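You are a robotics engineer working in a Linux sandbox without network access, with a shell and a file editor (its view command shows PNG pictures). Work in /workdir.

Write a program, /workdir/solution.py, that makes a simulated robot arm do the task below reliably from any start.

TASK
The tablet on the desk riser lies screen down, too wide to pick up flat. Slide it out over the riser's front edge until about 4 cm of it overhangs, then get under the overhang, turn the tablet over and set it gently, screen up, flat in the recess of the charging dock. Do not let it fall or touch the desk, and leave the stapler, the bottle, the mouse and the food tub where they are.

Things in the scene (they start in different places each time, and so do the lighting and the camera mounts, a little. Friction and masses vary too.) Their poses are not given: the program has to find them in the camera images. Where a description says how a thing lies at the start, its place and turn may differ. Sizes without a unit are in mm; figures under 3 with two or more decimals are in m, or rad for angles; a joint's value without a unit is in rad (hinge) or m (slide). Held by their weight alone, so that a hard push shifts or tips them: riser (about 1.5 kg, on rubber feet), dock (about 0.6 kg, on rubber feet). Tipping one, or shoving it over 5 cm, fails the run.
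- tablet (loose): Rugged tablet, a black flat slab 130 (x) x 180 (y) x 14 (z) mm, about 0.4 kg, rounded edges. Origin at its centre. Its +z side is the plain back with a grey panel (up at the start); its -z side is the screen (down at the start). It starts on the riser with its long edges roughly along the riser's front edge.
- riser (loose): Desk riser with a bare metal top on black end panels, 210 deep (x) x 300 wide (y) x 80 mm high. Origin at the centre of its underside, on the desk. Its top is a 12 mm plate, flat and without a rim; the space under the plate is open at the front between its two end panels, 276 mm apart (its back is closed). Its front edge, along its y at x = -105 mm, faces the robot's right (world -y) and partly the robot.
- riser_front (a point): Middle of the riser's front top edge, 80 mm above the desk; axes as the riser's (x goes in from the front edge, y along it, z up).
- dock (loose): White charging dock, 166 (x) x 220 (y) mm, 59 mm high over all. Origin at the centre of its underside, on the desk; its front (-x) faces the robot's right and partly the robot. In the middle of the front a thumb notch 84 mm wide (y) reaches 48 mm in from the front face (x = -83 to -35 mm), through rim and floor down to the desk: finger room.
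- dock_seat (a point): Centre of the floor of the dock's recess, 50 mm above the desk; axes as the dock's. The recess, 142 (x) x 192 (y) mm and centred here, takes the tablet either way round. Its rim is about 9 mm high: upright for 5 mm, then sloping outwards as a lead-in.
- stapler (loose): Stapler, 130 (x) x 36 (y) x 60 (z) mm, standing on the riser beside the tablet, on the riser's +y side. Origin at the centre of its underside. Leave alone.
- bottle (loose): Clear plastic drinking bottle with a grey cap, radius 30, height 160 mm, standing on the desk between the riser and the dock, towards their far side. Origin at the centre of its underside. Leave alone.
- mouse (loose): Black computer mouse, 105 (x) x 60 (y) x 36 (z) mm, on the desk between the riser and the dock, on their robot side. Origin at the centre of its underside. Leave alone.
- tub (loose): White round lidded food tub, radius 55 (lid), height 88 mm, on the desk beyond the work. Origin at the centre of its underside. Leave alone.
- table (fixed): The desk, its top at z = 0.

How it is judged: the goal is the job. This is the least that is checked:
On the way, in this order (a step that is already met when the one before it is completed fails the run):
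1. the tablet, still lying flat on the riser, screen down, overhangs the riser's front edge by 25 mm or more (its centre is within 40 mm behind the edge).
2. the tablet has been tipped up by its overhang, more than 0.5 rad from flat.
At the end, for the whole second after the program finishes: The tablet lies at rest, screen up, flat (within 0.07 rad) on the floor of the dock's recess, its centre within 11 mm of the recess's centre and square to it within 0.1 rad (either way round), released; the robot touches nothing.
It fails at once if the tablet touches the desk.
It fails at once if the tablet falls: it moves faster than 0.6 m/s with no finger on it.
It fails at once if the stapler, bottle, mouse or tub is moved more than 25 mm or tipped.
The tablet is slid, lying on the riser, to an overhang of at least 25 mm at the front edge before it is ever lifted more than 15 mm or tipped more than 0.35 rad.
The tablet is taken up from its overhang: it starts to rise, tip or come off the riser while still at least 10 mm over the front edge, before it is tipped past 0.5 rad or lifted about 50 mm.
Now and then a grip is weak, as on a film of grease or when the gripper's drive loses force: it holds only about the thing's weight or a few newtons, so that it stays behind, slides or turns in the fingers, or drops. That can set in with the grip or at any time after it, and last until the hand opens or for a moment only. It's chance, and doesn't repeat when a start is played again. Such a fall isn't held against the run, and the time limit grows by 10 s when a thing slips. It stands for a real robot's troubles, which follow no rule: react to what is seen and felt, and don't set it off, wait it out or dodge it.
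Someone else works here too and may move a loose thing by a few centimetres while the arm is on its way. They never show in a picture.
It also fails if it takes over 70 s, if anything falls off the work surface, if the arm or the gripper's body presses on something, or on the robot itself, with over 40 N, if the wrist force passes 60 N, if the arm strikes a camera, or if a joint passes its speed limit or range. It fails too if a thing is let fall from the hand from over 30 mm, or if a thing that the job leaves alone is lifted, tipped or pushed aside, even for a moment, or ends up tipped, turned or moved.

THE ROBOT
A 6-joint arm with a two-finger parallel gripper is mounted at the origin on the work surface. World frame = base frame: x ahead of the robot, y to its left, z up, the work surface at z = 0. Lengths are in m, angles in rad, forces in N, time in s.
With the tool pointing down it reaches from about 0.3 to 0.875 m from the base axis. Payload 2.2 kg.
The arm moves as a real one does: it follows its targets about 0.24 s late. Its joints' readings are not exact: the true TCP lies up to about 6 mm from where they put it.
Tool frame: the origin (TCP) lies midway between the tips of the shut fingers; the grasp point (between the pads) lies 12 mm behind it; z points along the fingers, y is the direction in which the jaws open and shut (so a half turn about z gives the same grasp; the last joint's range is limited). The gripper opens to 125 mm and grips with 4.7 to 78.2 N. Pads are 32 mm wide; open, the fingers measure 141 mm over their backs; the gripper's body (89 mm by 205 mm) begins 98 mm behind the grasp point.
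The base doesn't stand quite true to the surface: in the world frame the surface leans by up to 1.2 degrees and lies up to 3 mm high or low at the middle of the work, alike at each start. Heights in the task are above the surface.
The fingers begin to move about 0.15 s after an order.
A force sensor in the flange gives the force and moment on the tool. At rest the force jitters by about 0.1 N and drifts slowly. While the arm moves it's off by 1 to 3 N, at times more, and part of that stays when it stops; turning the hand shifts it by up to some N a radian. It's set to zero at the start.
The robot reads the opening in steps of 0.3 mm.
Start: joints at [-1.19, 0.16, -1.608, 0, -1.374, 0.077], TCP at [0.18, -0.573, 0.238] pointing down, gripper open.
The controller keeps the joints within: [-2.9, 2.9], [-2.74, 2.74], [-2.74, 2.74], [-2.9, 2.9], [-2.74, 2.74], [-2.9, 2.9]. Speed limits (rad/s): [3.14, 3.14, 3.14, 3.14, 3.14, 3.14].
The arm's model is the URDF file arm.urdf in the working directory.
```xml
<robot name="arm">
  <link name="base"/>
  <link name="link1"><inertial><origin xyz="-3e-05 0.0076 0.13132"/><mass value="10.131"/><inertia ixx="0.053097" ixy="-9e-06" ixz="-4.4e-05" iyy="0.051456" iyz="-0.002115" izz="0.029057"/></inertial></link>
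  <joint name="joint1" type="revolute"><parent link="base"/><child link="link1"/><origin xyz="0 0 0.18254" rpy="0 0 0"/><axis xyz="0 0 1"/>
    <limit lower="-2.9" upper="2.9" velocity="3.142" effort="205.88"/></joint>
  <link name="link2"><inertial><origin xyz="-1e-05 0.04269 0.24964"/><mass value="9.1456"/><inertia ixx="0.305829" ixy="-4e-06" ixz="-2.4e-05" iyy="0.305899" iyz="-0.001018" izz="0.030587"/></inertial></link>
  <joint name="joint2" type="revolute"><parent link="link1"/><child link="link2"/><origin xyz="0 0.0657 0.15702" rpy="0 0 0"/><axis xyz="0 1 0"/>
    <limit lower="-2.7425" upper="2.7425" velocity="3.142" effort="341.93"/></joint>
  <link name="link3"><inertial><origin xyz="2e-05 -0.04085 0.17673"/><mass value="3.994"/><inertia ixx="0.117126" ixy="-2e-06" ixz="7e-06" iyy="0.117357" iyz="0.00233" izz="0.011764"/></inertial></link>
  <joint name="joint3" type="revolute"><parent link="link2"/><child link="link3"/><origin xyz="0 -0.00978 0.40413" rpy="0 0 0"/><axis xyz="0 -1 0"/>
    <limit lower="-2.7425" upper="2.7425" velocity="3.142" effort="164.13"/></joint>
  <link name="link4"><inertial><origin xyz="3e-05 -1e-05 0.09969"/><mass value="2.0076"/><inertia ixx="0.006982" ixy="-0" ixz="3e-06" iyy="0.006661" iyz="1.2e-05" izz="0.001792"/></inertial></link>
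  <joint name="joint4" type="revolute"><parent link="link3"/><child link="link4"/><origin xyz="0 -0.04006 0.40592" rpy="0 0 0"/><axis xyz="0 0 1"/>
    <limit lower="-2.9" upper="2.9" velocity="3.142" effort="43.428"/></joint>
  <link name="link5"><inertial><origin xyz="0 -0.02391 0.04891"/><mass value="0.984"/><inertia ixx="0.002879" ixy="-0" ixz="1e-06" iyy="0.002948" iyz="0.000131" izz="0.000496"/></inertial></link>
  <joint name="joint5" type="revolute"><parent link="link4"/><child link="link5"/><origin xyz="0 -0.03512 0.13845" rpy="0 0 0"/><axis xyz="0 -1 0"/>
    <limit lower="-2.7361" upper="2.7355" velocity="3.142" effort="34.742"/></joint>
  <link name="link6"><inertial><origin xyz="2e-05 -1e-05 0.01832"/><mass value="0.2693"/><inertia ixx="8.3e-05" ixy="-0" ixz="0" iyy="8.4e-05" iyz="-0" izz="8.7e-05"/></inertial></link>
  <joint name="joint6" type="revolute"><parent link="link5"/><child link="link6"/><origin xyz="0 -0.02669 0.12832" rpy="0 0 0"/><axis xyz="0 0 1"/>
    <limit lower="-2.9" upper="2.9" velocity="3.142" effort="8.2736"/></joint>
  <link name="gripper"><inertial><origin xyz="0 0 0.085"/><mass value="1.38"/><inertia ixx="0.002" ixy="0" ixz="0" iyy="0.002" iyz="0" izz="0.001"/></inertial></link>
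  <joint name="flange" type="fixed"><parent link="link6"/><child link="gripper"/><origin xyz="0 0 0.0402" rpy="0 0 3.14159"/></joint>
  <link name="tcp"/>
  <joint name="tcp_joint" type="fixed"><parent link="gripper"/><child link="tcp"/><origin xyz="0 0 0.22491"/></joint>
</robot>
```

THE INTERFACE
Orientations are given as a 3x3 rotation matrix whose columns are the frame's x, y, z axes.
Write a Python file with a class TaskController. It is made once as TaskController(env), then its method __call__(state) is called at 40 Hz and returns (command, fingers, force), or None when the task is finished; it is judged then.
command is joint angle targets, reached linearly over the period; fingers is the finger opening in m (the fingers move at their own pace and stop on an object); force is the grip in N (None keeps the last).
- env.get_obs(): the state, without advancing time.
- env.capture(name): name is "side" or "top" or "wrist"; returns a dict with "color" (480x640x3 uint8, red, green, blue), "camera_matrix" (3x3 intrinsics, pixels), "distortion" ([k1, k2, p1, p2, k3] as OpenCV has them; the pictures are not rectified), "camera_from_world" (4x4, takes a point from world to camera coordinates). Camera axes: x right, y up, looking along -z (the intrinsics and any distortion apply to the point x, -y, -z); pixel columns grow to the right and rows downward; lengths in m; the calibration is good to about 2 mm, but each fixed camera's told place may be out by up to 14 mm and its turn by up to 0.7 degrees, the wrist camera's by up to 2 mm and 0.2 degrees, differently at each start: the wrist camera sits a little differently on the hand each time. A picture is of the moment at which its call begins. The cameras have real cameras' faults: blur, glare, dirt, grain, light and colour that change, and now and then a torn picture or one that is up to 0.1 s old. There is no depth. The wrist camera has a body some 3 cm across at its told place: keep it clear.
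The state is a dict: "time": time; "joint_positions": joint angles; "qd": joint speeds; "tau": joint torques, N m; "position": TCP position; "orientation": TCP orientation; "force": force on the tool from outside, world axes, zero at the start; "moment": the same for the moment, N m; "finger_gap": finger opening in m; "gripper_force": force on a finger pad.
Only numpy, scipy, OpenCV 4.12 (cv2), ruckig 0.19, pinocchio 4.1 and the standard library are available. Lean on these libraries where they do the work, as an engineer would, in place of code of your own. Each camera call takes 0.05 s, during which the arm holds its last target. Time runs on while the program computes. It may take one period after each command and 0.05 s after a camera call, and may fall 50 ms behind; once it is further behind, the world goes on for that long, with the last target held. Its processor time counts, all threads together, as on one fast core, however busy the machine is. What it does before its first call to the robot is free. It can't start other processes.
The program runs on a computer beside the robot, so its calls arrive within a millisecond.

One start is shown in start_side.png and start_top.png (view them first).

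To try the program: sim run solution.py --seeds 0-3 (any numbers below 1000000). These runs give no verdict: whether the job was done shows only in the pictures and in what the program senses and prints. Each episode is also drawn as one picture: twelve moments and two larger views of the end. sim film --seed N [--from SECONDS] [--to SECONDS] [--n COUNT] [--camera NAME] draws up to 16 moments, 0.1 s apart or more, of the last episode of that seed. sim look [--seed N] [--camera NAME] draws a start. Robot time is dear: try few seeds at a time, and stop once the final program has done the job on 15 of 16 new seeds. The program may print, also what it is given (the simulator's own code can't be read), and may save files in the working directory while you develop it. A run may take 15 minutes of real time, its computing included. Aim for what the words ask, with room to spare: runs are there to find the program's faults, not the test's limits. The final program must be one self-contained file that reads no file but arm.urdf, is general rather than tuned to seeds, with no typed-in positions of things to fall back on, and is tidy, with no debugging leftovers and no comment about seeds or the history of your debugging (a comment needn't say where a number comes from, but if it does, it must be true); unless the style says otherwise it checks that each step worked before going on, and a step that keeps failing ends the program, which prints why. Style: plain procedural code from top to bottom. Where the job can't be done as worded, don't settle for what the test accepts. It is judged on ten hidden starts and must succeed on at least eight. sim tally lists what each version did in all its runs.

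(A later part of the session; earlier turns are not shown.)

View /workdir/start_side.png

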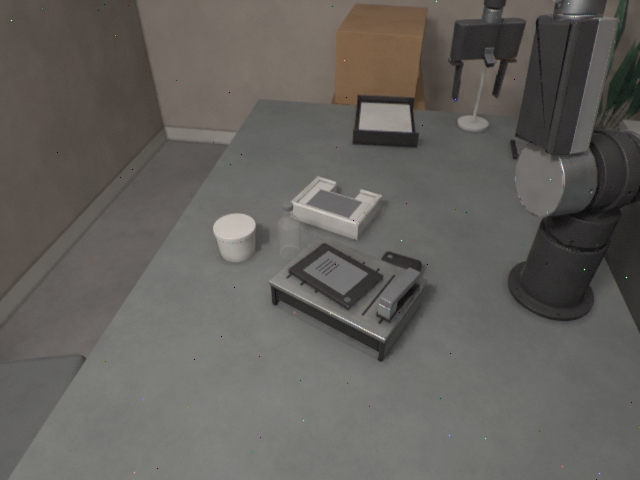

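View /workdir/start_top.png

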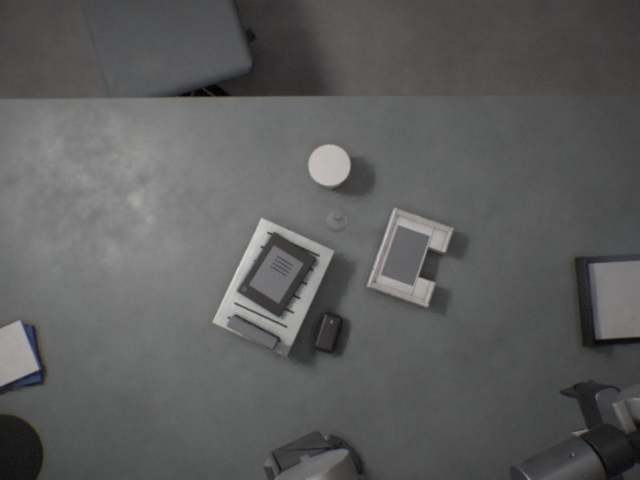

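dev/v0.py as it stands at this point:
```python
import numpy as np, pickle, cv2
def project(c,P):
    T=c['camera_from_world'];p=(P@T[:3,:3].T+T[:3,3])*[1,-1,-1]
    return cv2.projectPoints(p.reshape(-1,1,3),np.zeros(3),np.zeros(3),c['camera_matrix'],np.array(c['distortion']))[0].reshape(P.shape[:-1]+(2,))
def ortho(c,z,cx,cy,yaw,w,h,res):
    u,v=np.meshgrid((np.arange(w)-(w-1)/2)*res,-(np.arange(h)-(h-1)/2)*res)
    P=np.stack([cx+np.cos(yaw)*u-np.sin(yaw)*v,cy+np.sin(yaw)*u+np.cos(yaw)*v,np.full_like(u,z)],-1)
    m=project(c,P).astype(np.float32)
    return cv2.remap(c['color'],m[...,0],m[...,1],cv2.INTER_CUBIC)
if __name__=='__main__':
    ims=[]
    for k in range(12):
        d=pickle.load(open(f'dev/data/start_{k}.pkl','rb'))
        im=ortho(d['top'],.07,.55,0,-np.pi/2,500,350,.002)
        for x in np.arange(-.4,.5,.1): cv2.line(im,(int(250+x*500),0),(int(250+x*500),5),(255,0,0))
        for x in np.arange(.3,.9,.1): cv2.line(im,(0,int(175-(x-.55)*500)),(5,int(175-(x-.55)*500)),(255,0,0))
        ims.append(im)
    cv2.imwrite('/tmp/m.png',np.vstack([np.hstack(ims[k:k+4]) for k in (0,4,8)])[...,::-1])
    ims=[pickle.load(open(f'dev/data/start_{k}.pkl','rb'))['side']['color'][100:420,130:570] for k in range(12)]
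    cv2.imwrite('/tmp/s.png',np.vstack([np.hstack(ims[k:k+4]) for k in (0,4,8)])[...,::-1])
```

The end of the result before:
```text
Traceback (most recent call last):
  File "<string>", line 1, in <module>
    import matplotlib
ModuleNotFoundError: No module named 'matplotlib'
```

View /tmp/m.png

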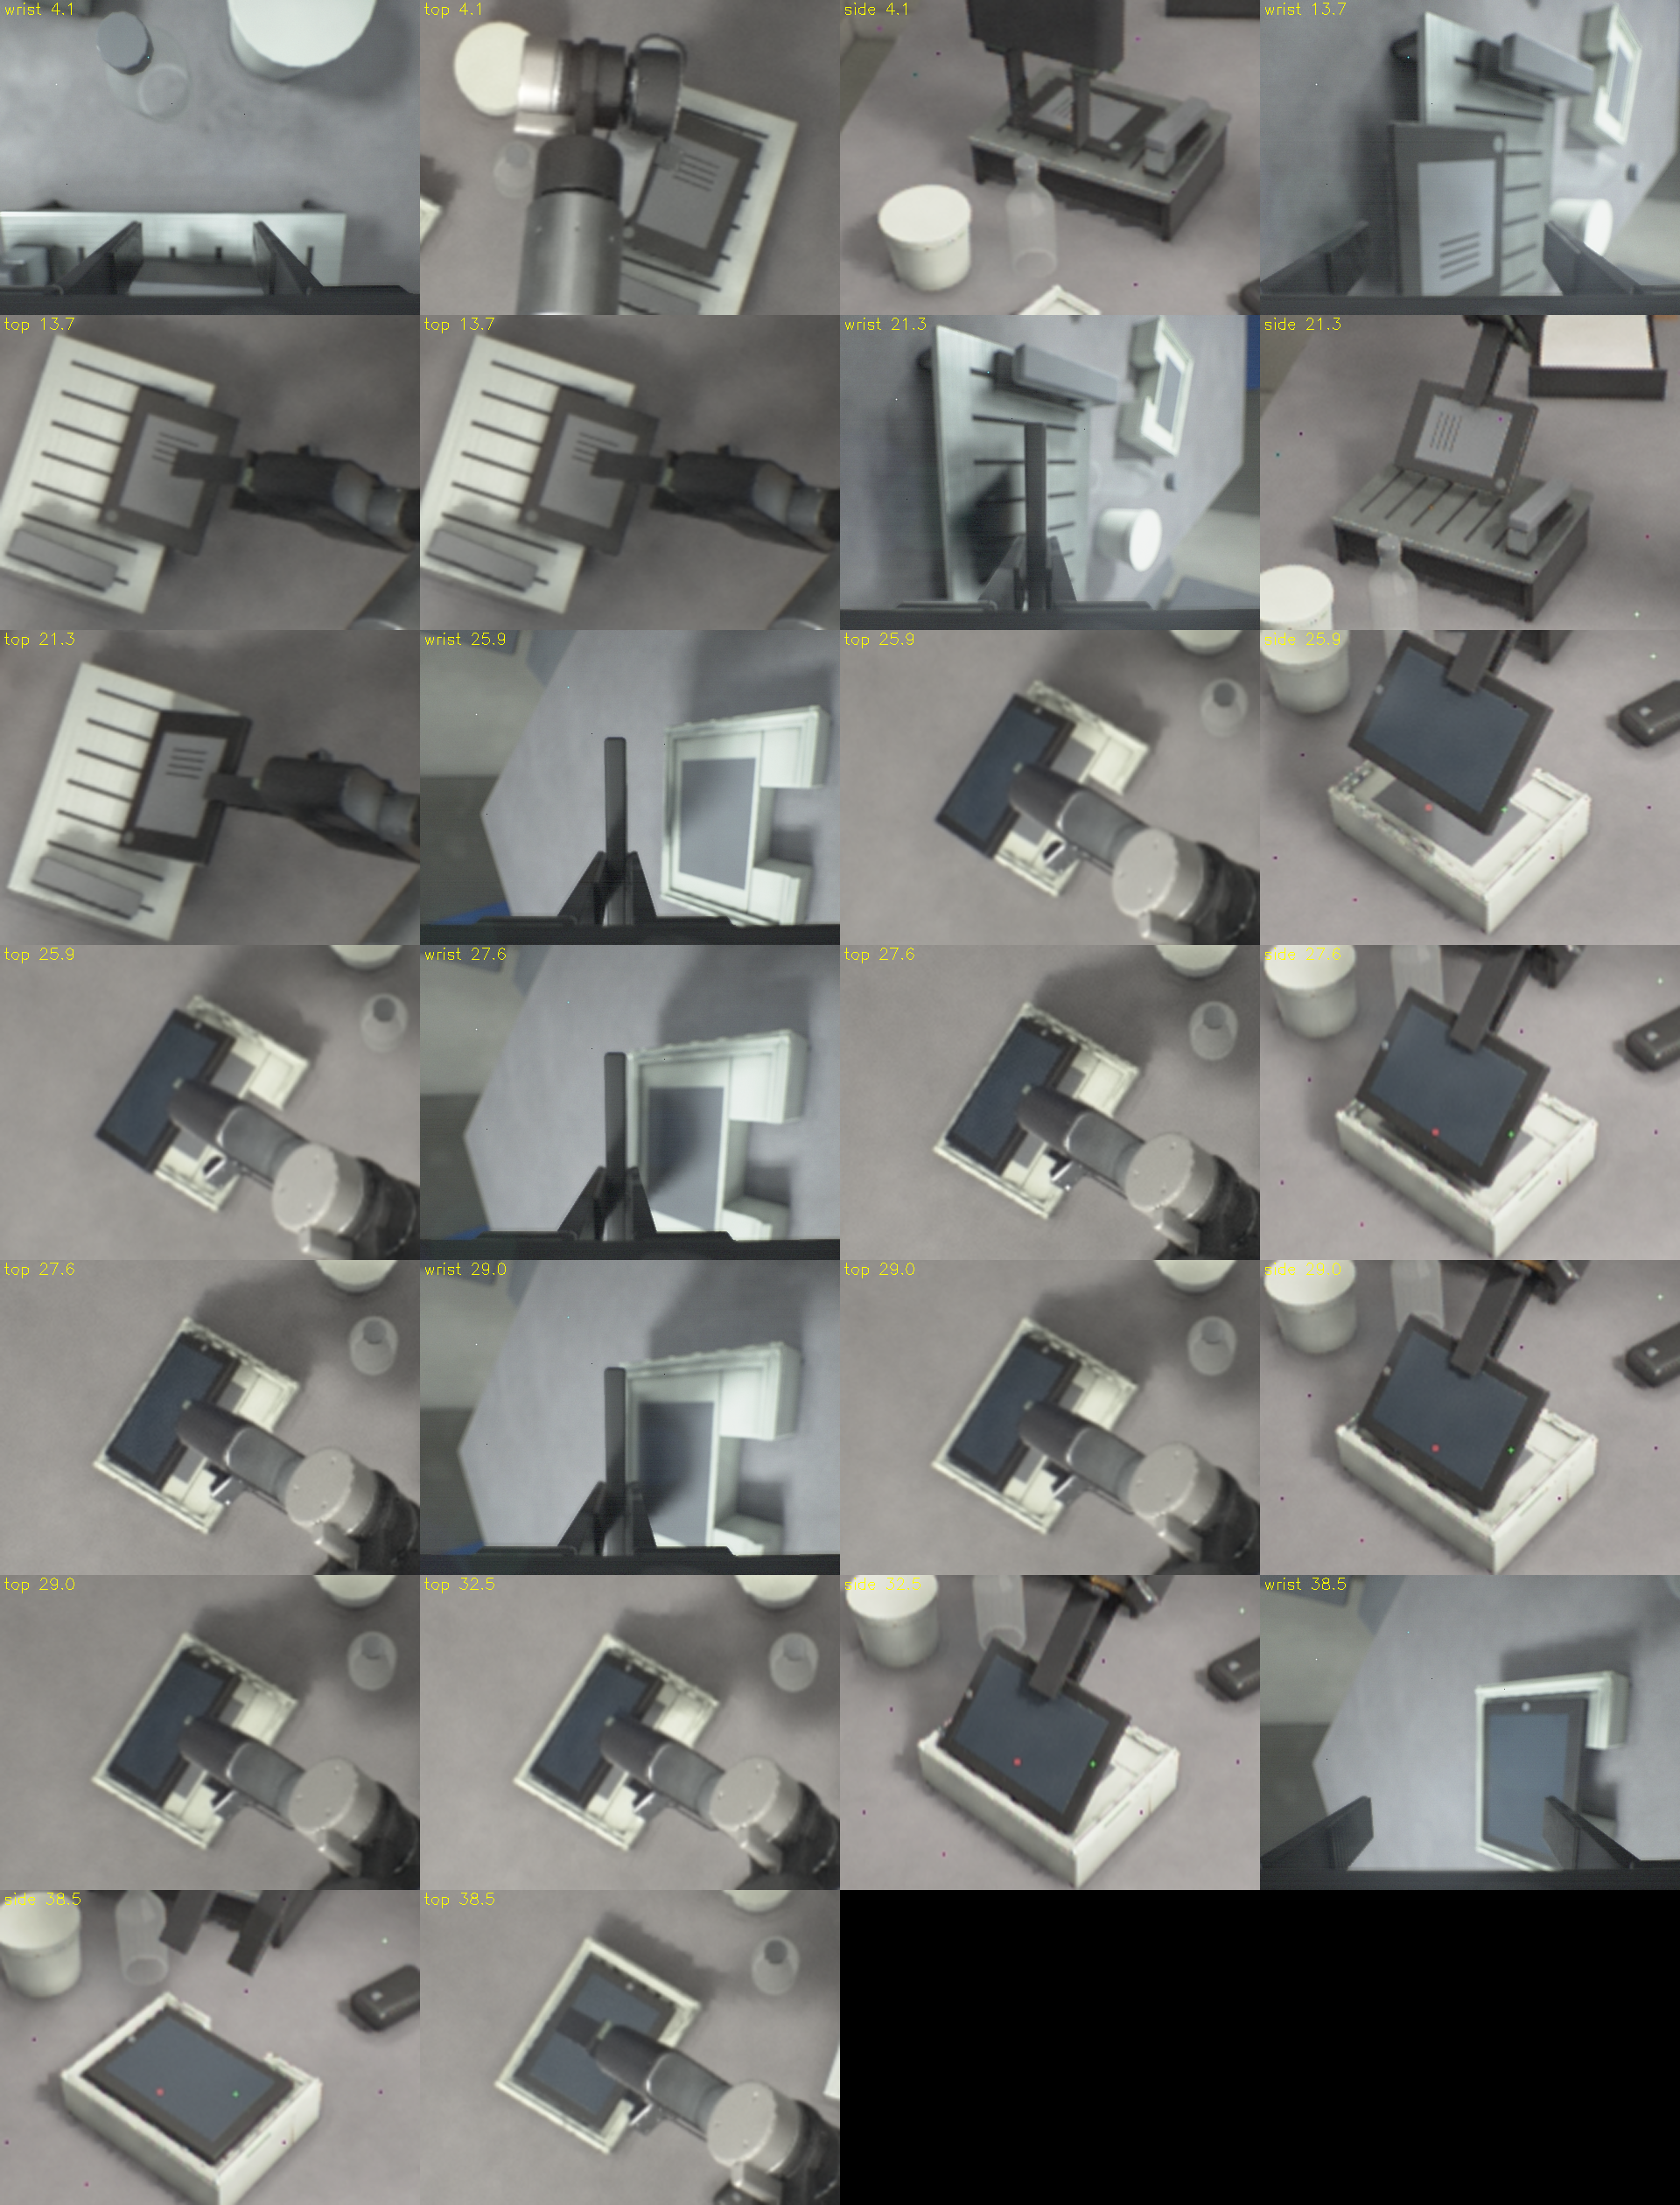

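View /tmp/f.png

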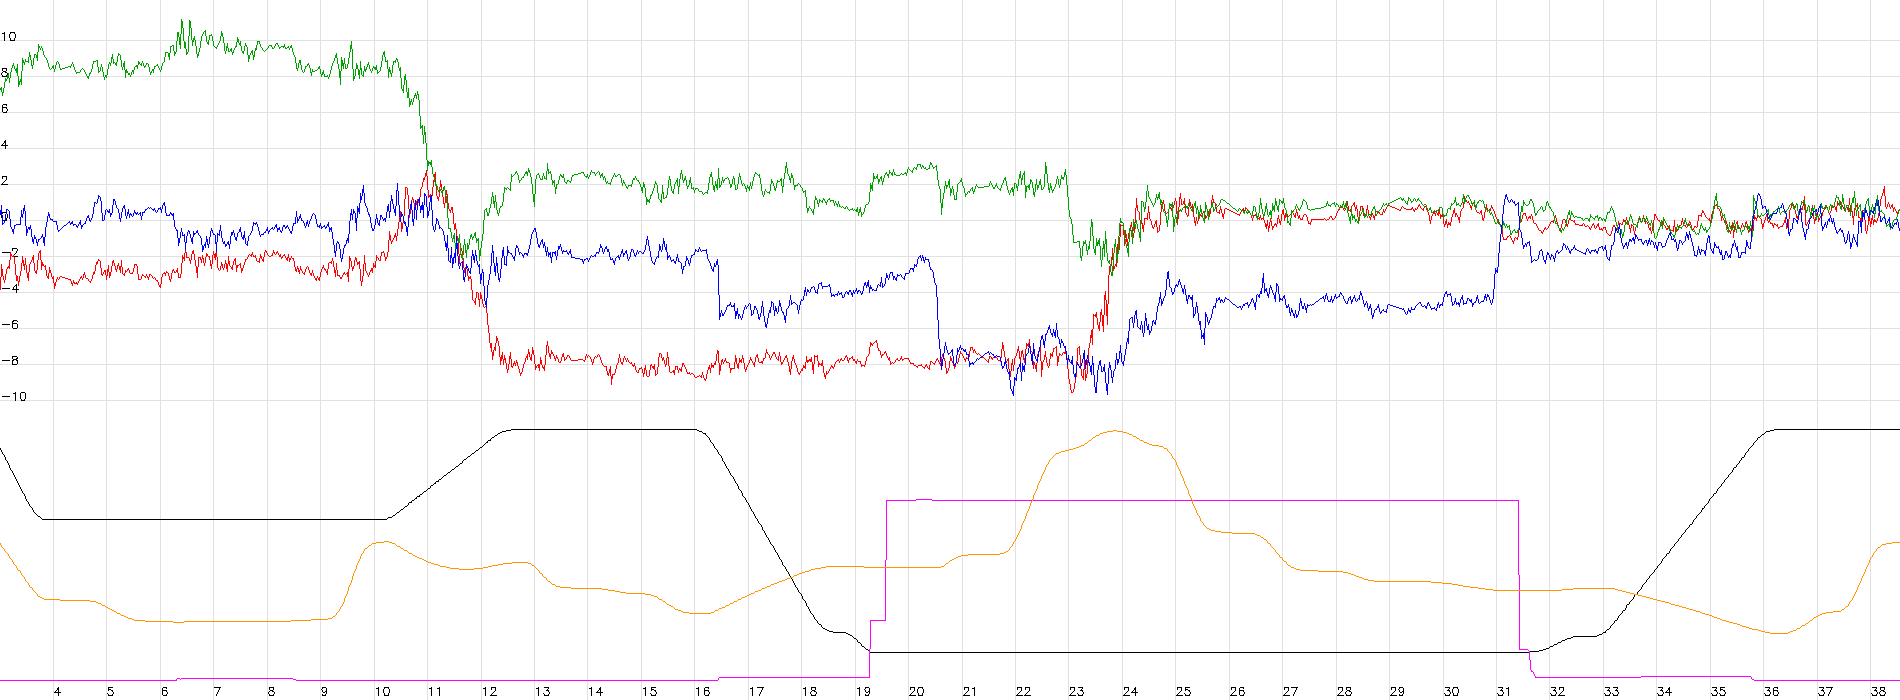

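```bash
cd /workdir; cat > dev/off.py <<'E'
exec(open('/workdir/solution.py').read())
import pickle,time
np.set_printoptions(precision=4,suppress=True,linewidth=170)
def load(k): return pickle.load(open(f'/workdir/dev/data/r{k}.pkl','rb'))
def mk(cap,fix=None):
    n,c,s=cap
    return take_view(SimpleNamespace(env=SimpleNamespace(capture=lambda n:c),state=s,camera_fix={n:fix or shift()}),n)
def show(p): return np.r_[p.translation,pin.rpy.matrixToRpy(p.rotation)]
def orth(v,pose,z,w,h,res=.00025):
    c=v.from_world*pose*shift(-w/2*res,-h/2*res,z)
    return cv2.warpPerspective(v.grey,v.matrix@np.c_[c.rotation[:,:2]*res,c.translation],(w,h),flags=cv2.WARP_INVERSE_MAP|cv2.INTER_CUBIC)
from scipy.signal import find_peaks
def pk(p,n):
    g=np.gradient(cv2.GaussianBlur(p[None],(0,0),2)[0]);i,_=find_peaks(abs(g),height=.25,distance=6)
    return [(float((k-n/2)*.25),round(float(g[k]),1)) for k in i]
E
python3 - <<'E'
exec(open('/workdir/dev/off.py').read())
log,caps=load(34456)
ims=[]
dock=shift(.5705,.2147,-.004)*turn('z',1.0)
for cap in caps[-3:]:
    v=mk(cap);d,a=find(v,DOCK_RIM_EDGES,dock,.03,.04,IN_PLANE);print(cap[0],show(d),a)
    im=orth(v,d,.064,800,1000);ims.append(im)
    print(pk(im[600:700].mean(0),800));print(pk(im[:,450:550].mean(1),1000))
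cv2.imwrite('/tmp/m.png',np.hstack(ims).astype(np.uint8))
E
```

View /tmp/m.png

```text
wrist [ 0.5705  0.2139 -0.004   0.     -0.      1.0034] 0.84375
[(-95.5, -0.4), (-92.25, -0.5), (-89.25, -0.4), (-85.25, -0.3), (-82.25, -0.3), (-68.5, -0.5), (-65.5, 0.3), (-61.5, 0.6), (-58.5, 0.3), (-55.0, 0.3), (-52.25, 0.3), (-48.0, 0.4), (-42.5, 0.4), (-33.0, 0.3), (-25.5, 0.7), (56.75, -0.5), (66.25, 3.5), (67.75, 3.5), (77.5, -1.4), (79.0, -1.4)]
[(-109.5, 4.5), (-105.25, 3.8), (-99.0, -0.5), (-93.25, -7.0), (-87.75, -1.5), (-81.0, 0.3), (-78.5, 0.3), (-72.75, 0.8), (78.75, -0.7), (92.0, 5.2), (97.75, -2.3), (102.25, 4.0), (108.75, -2.5), (119.25, -3.0)]
side [ 0.5685  0.2103 -0.004   0.     -0.      0.9983] 1.0
[(-78.25, 0.6), (-62.25, -2.9), (-50.5, 0.7), (50.25, -0.6), (65.25, -1.4), (73.25, 7.1), (85.25, -3.0)]
[(-114.25, -0.7), (-106.0, 3.7), (-90.75, -4.9), (-77.25, 0.5), (-12.75, 0.3), (-6.5, -0.3), (74.5, -0.7), (88.5, -0.7), (95.5, 4.1), (104.25, 2.1), (109.25, -1.6), (113.25, 1.0)]
top [ 0.5574  0.2306 -0.004   0.     -0.      1.0078] 1.0
[(-98.75, 2.7), (-91.75, -4.0), (-81.25, 1.7), (-62.75, -1.0), (-46.0, 0.3), (52.0, -0.4), (68.25, 3.6), (81.0, -2.4)]
[(-108.25, 3.9), (-95.5, -5.0), (-74.0, 0.5), (-24.5, -1.1), (11.25, 1.2), (75.5, -0.5), (93.75, 3.5), (102.25, 2.3), (108.75, -3.4)]
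```

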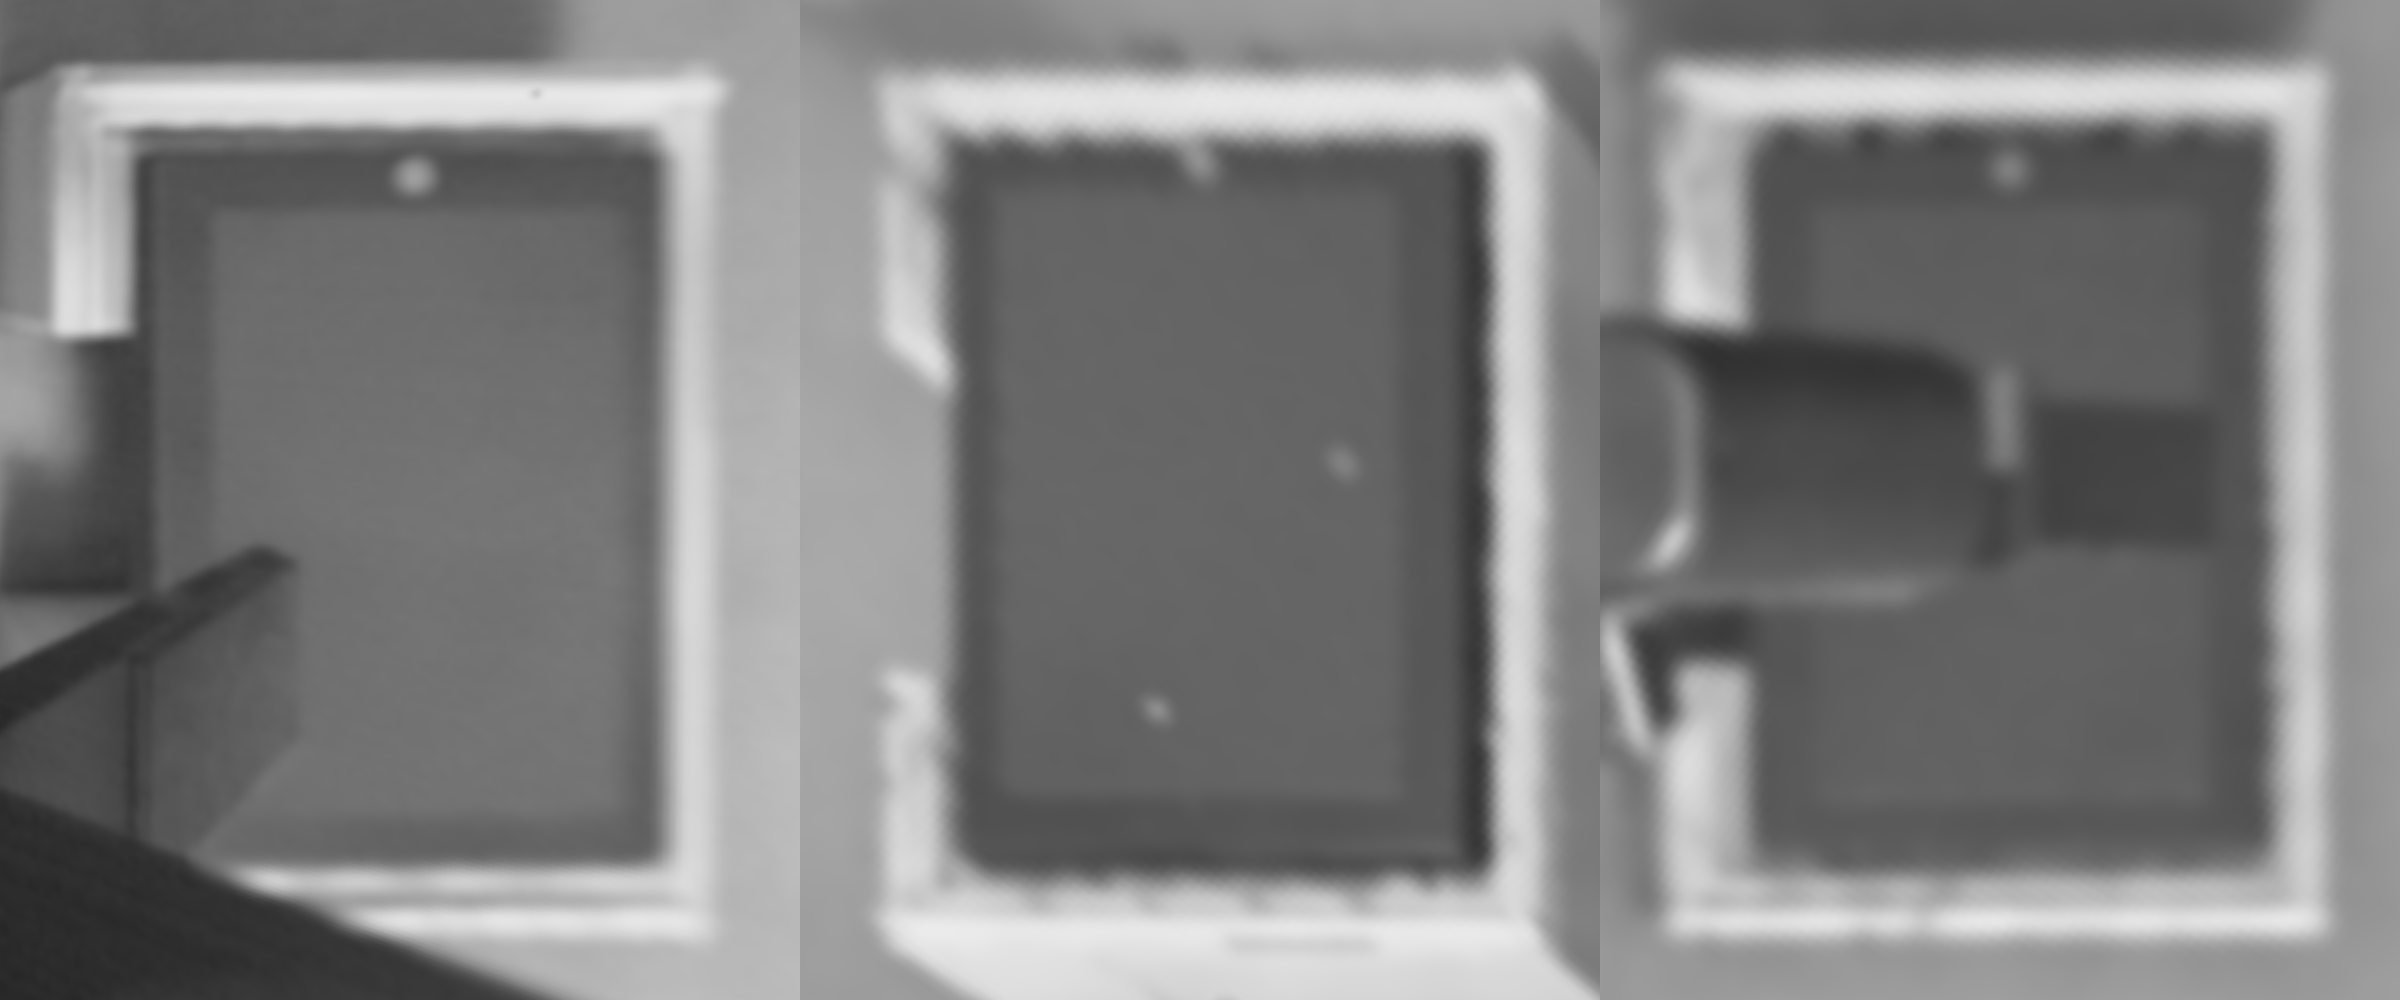

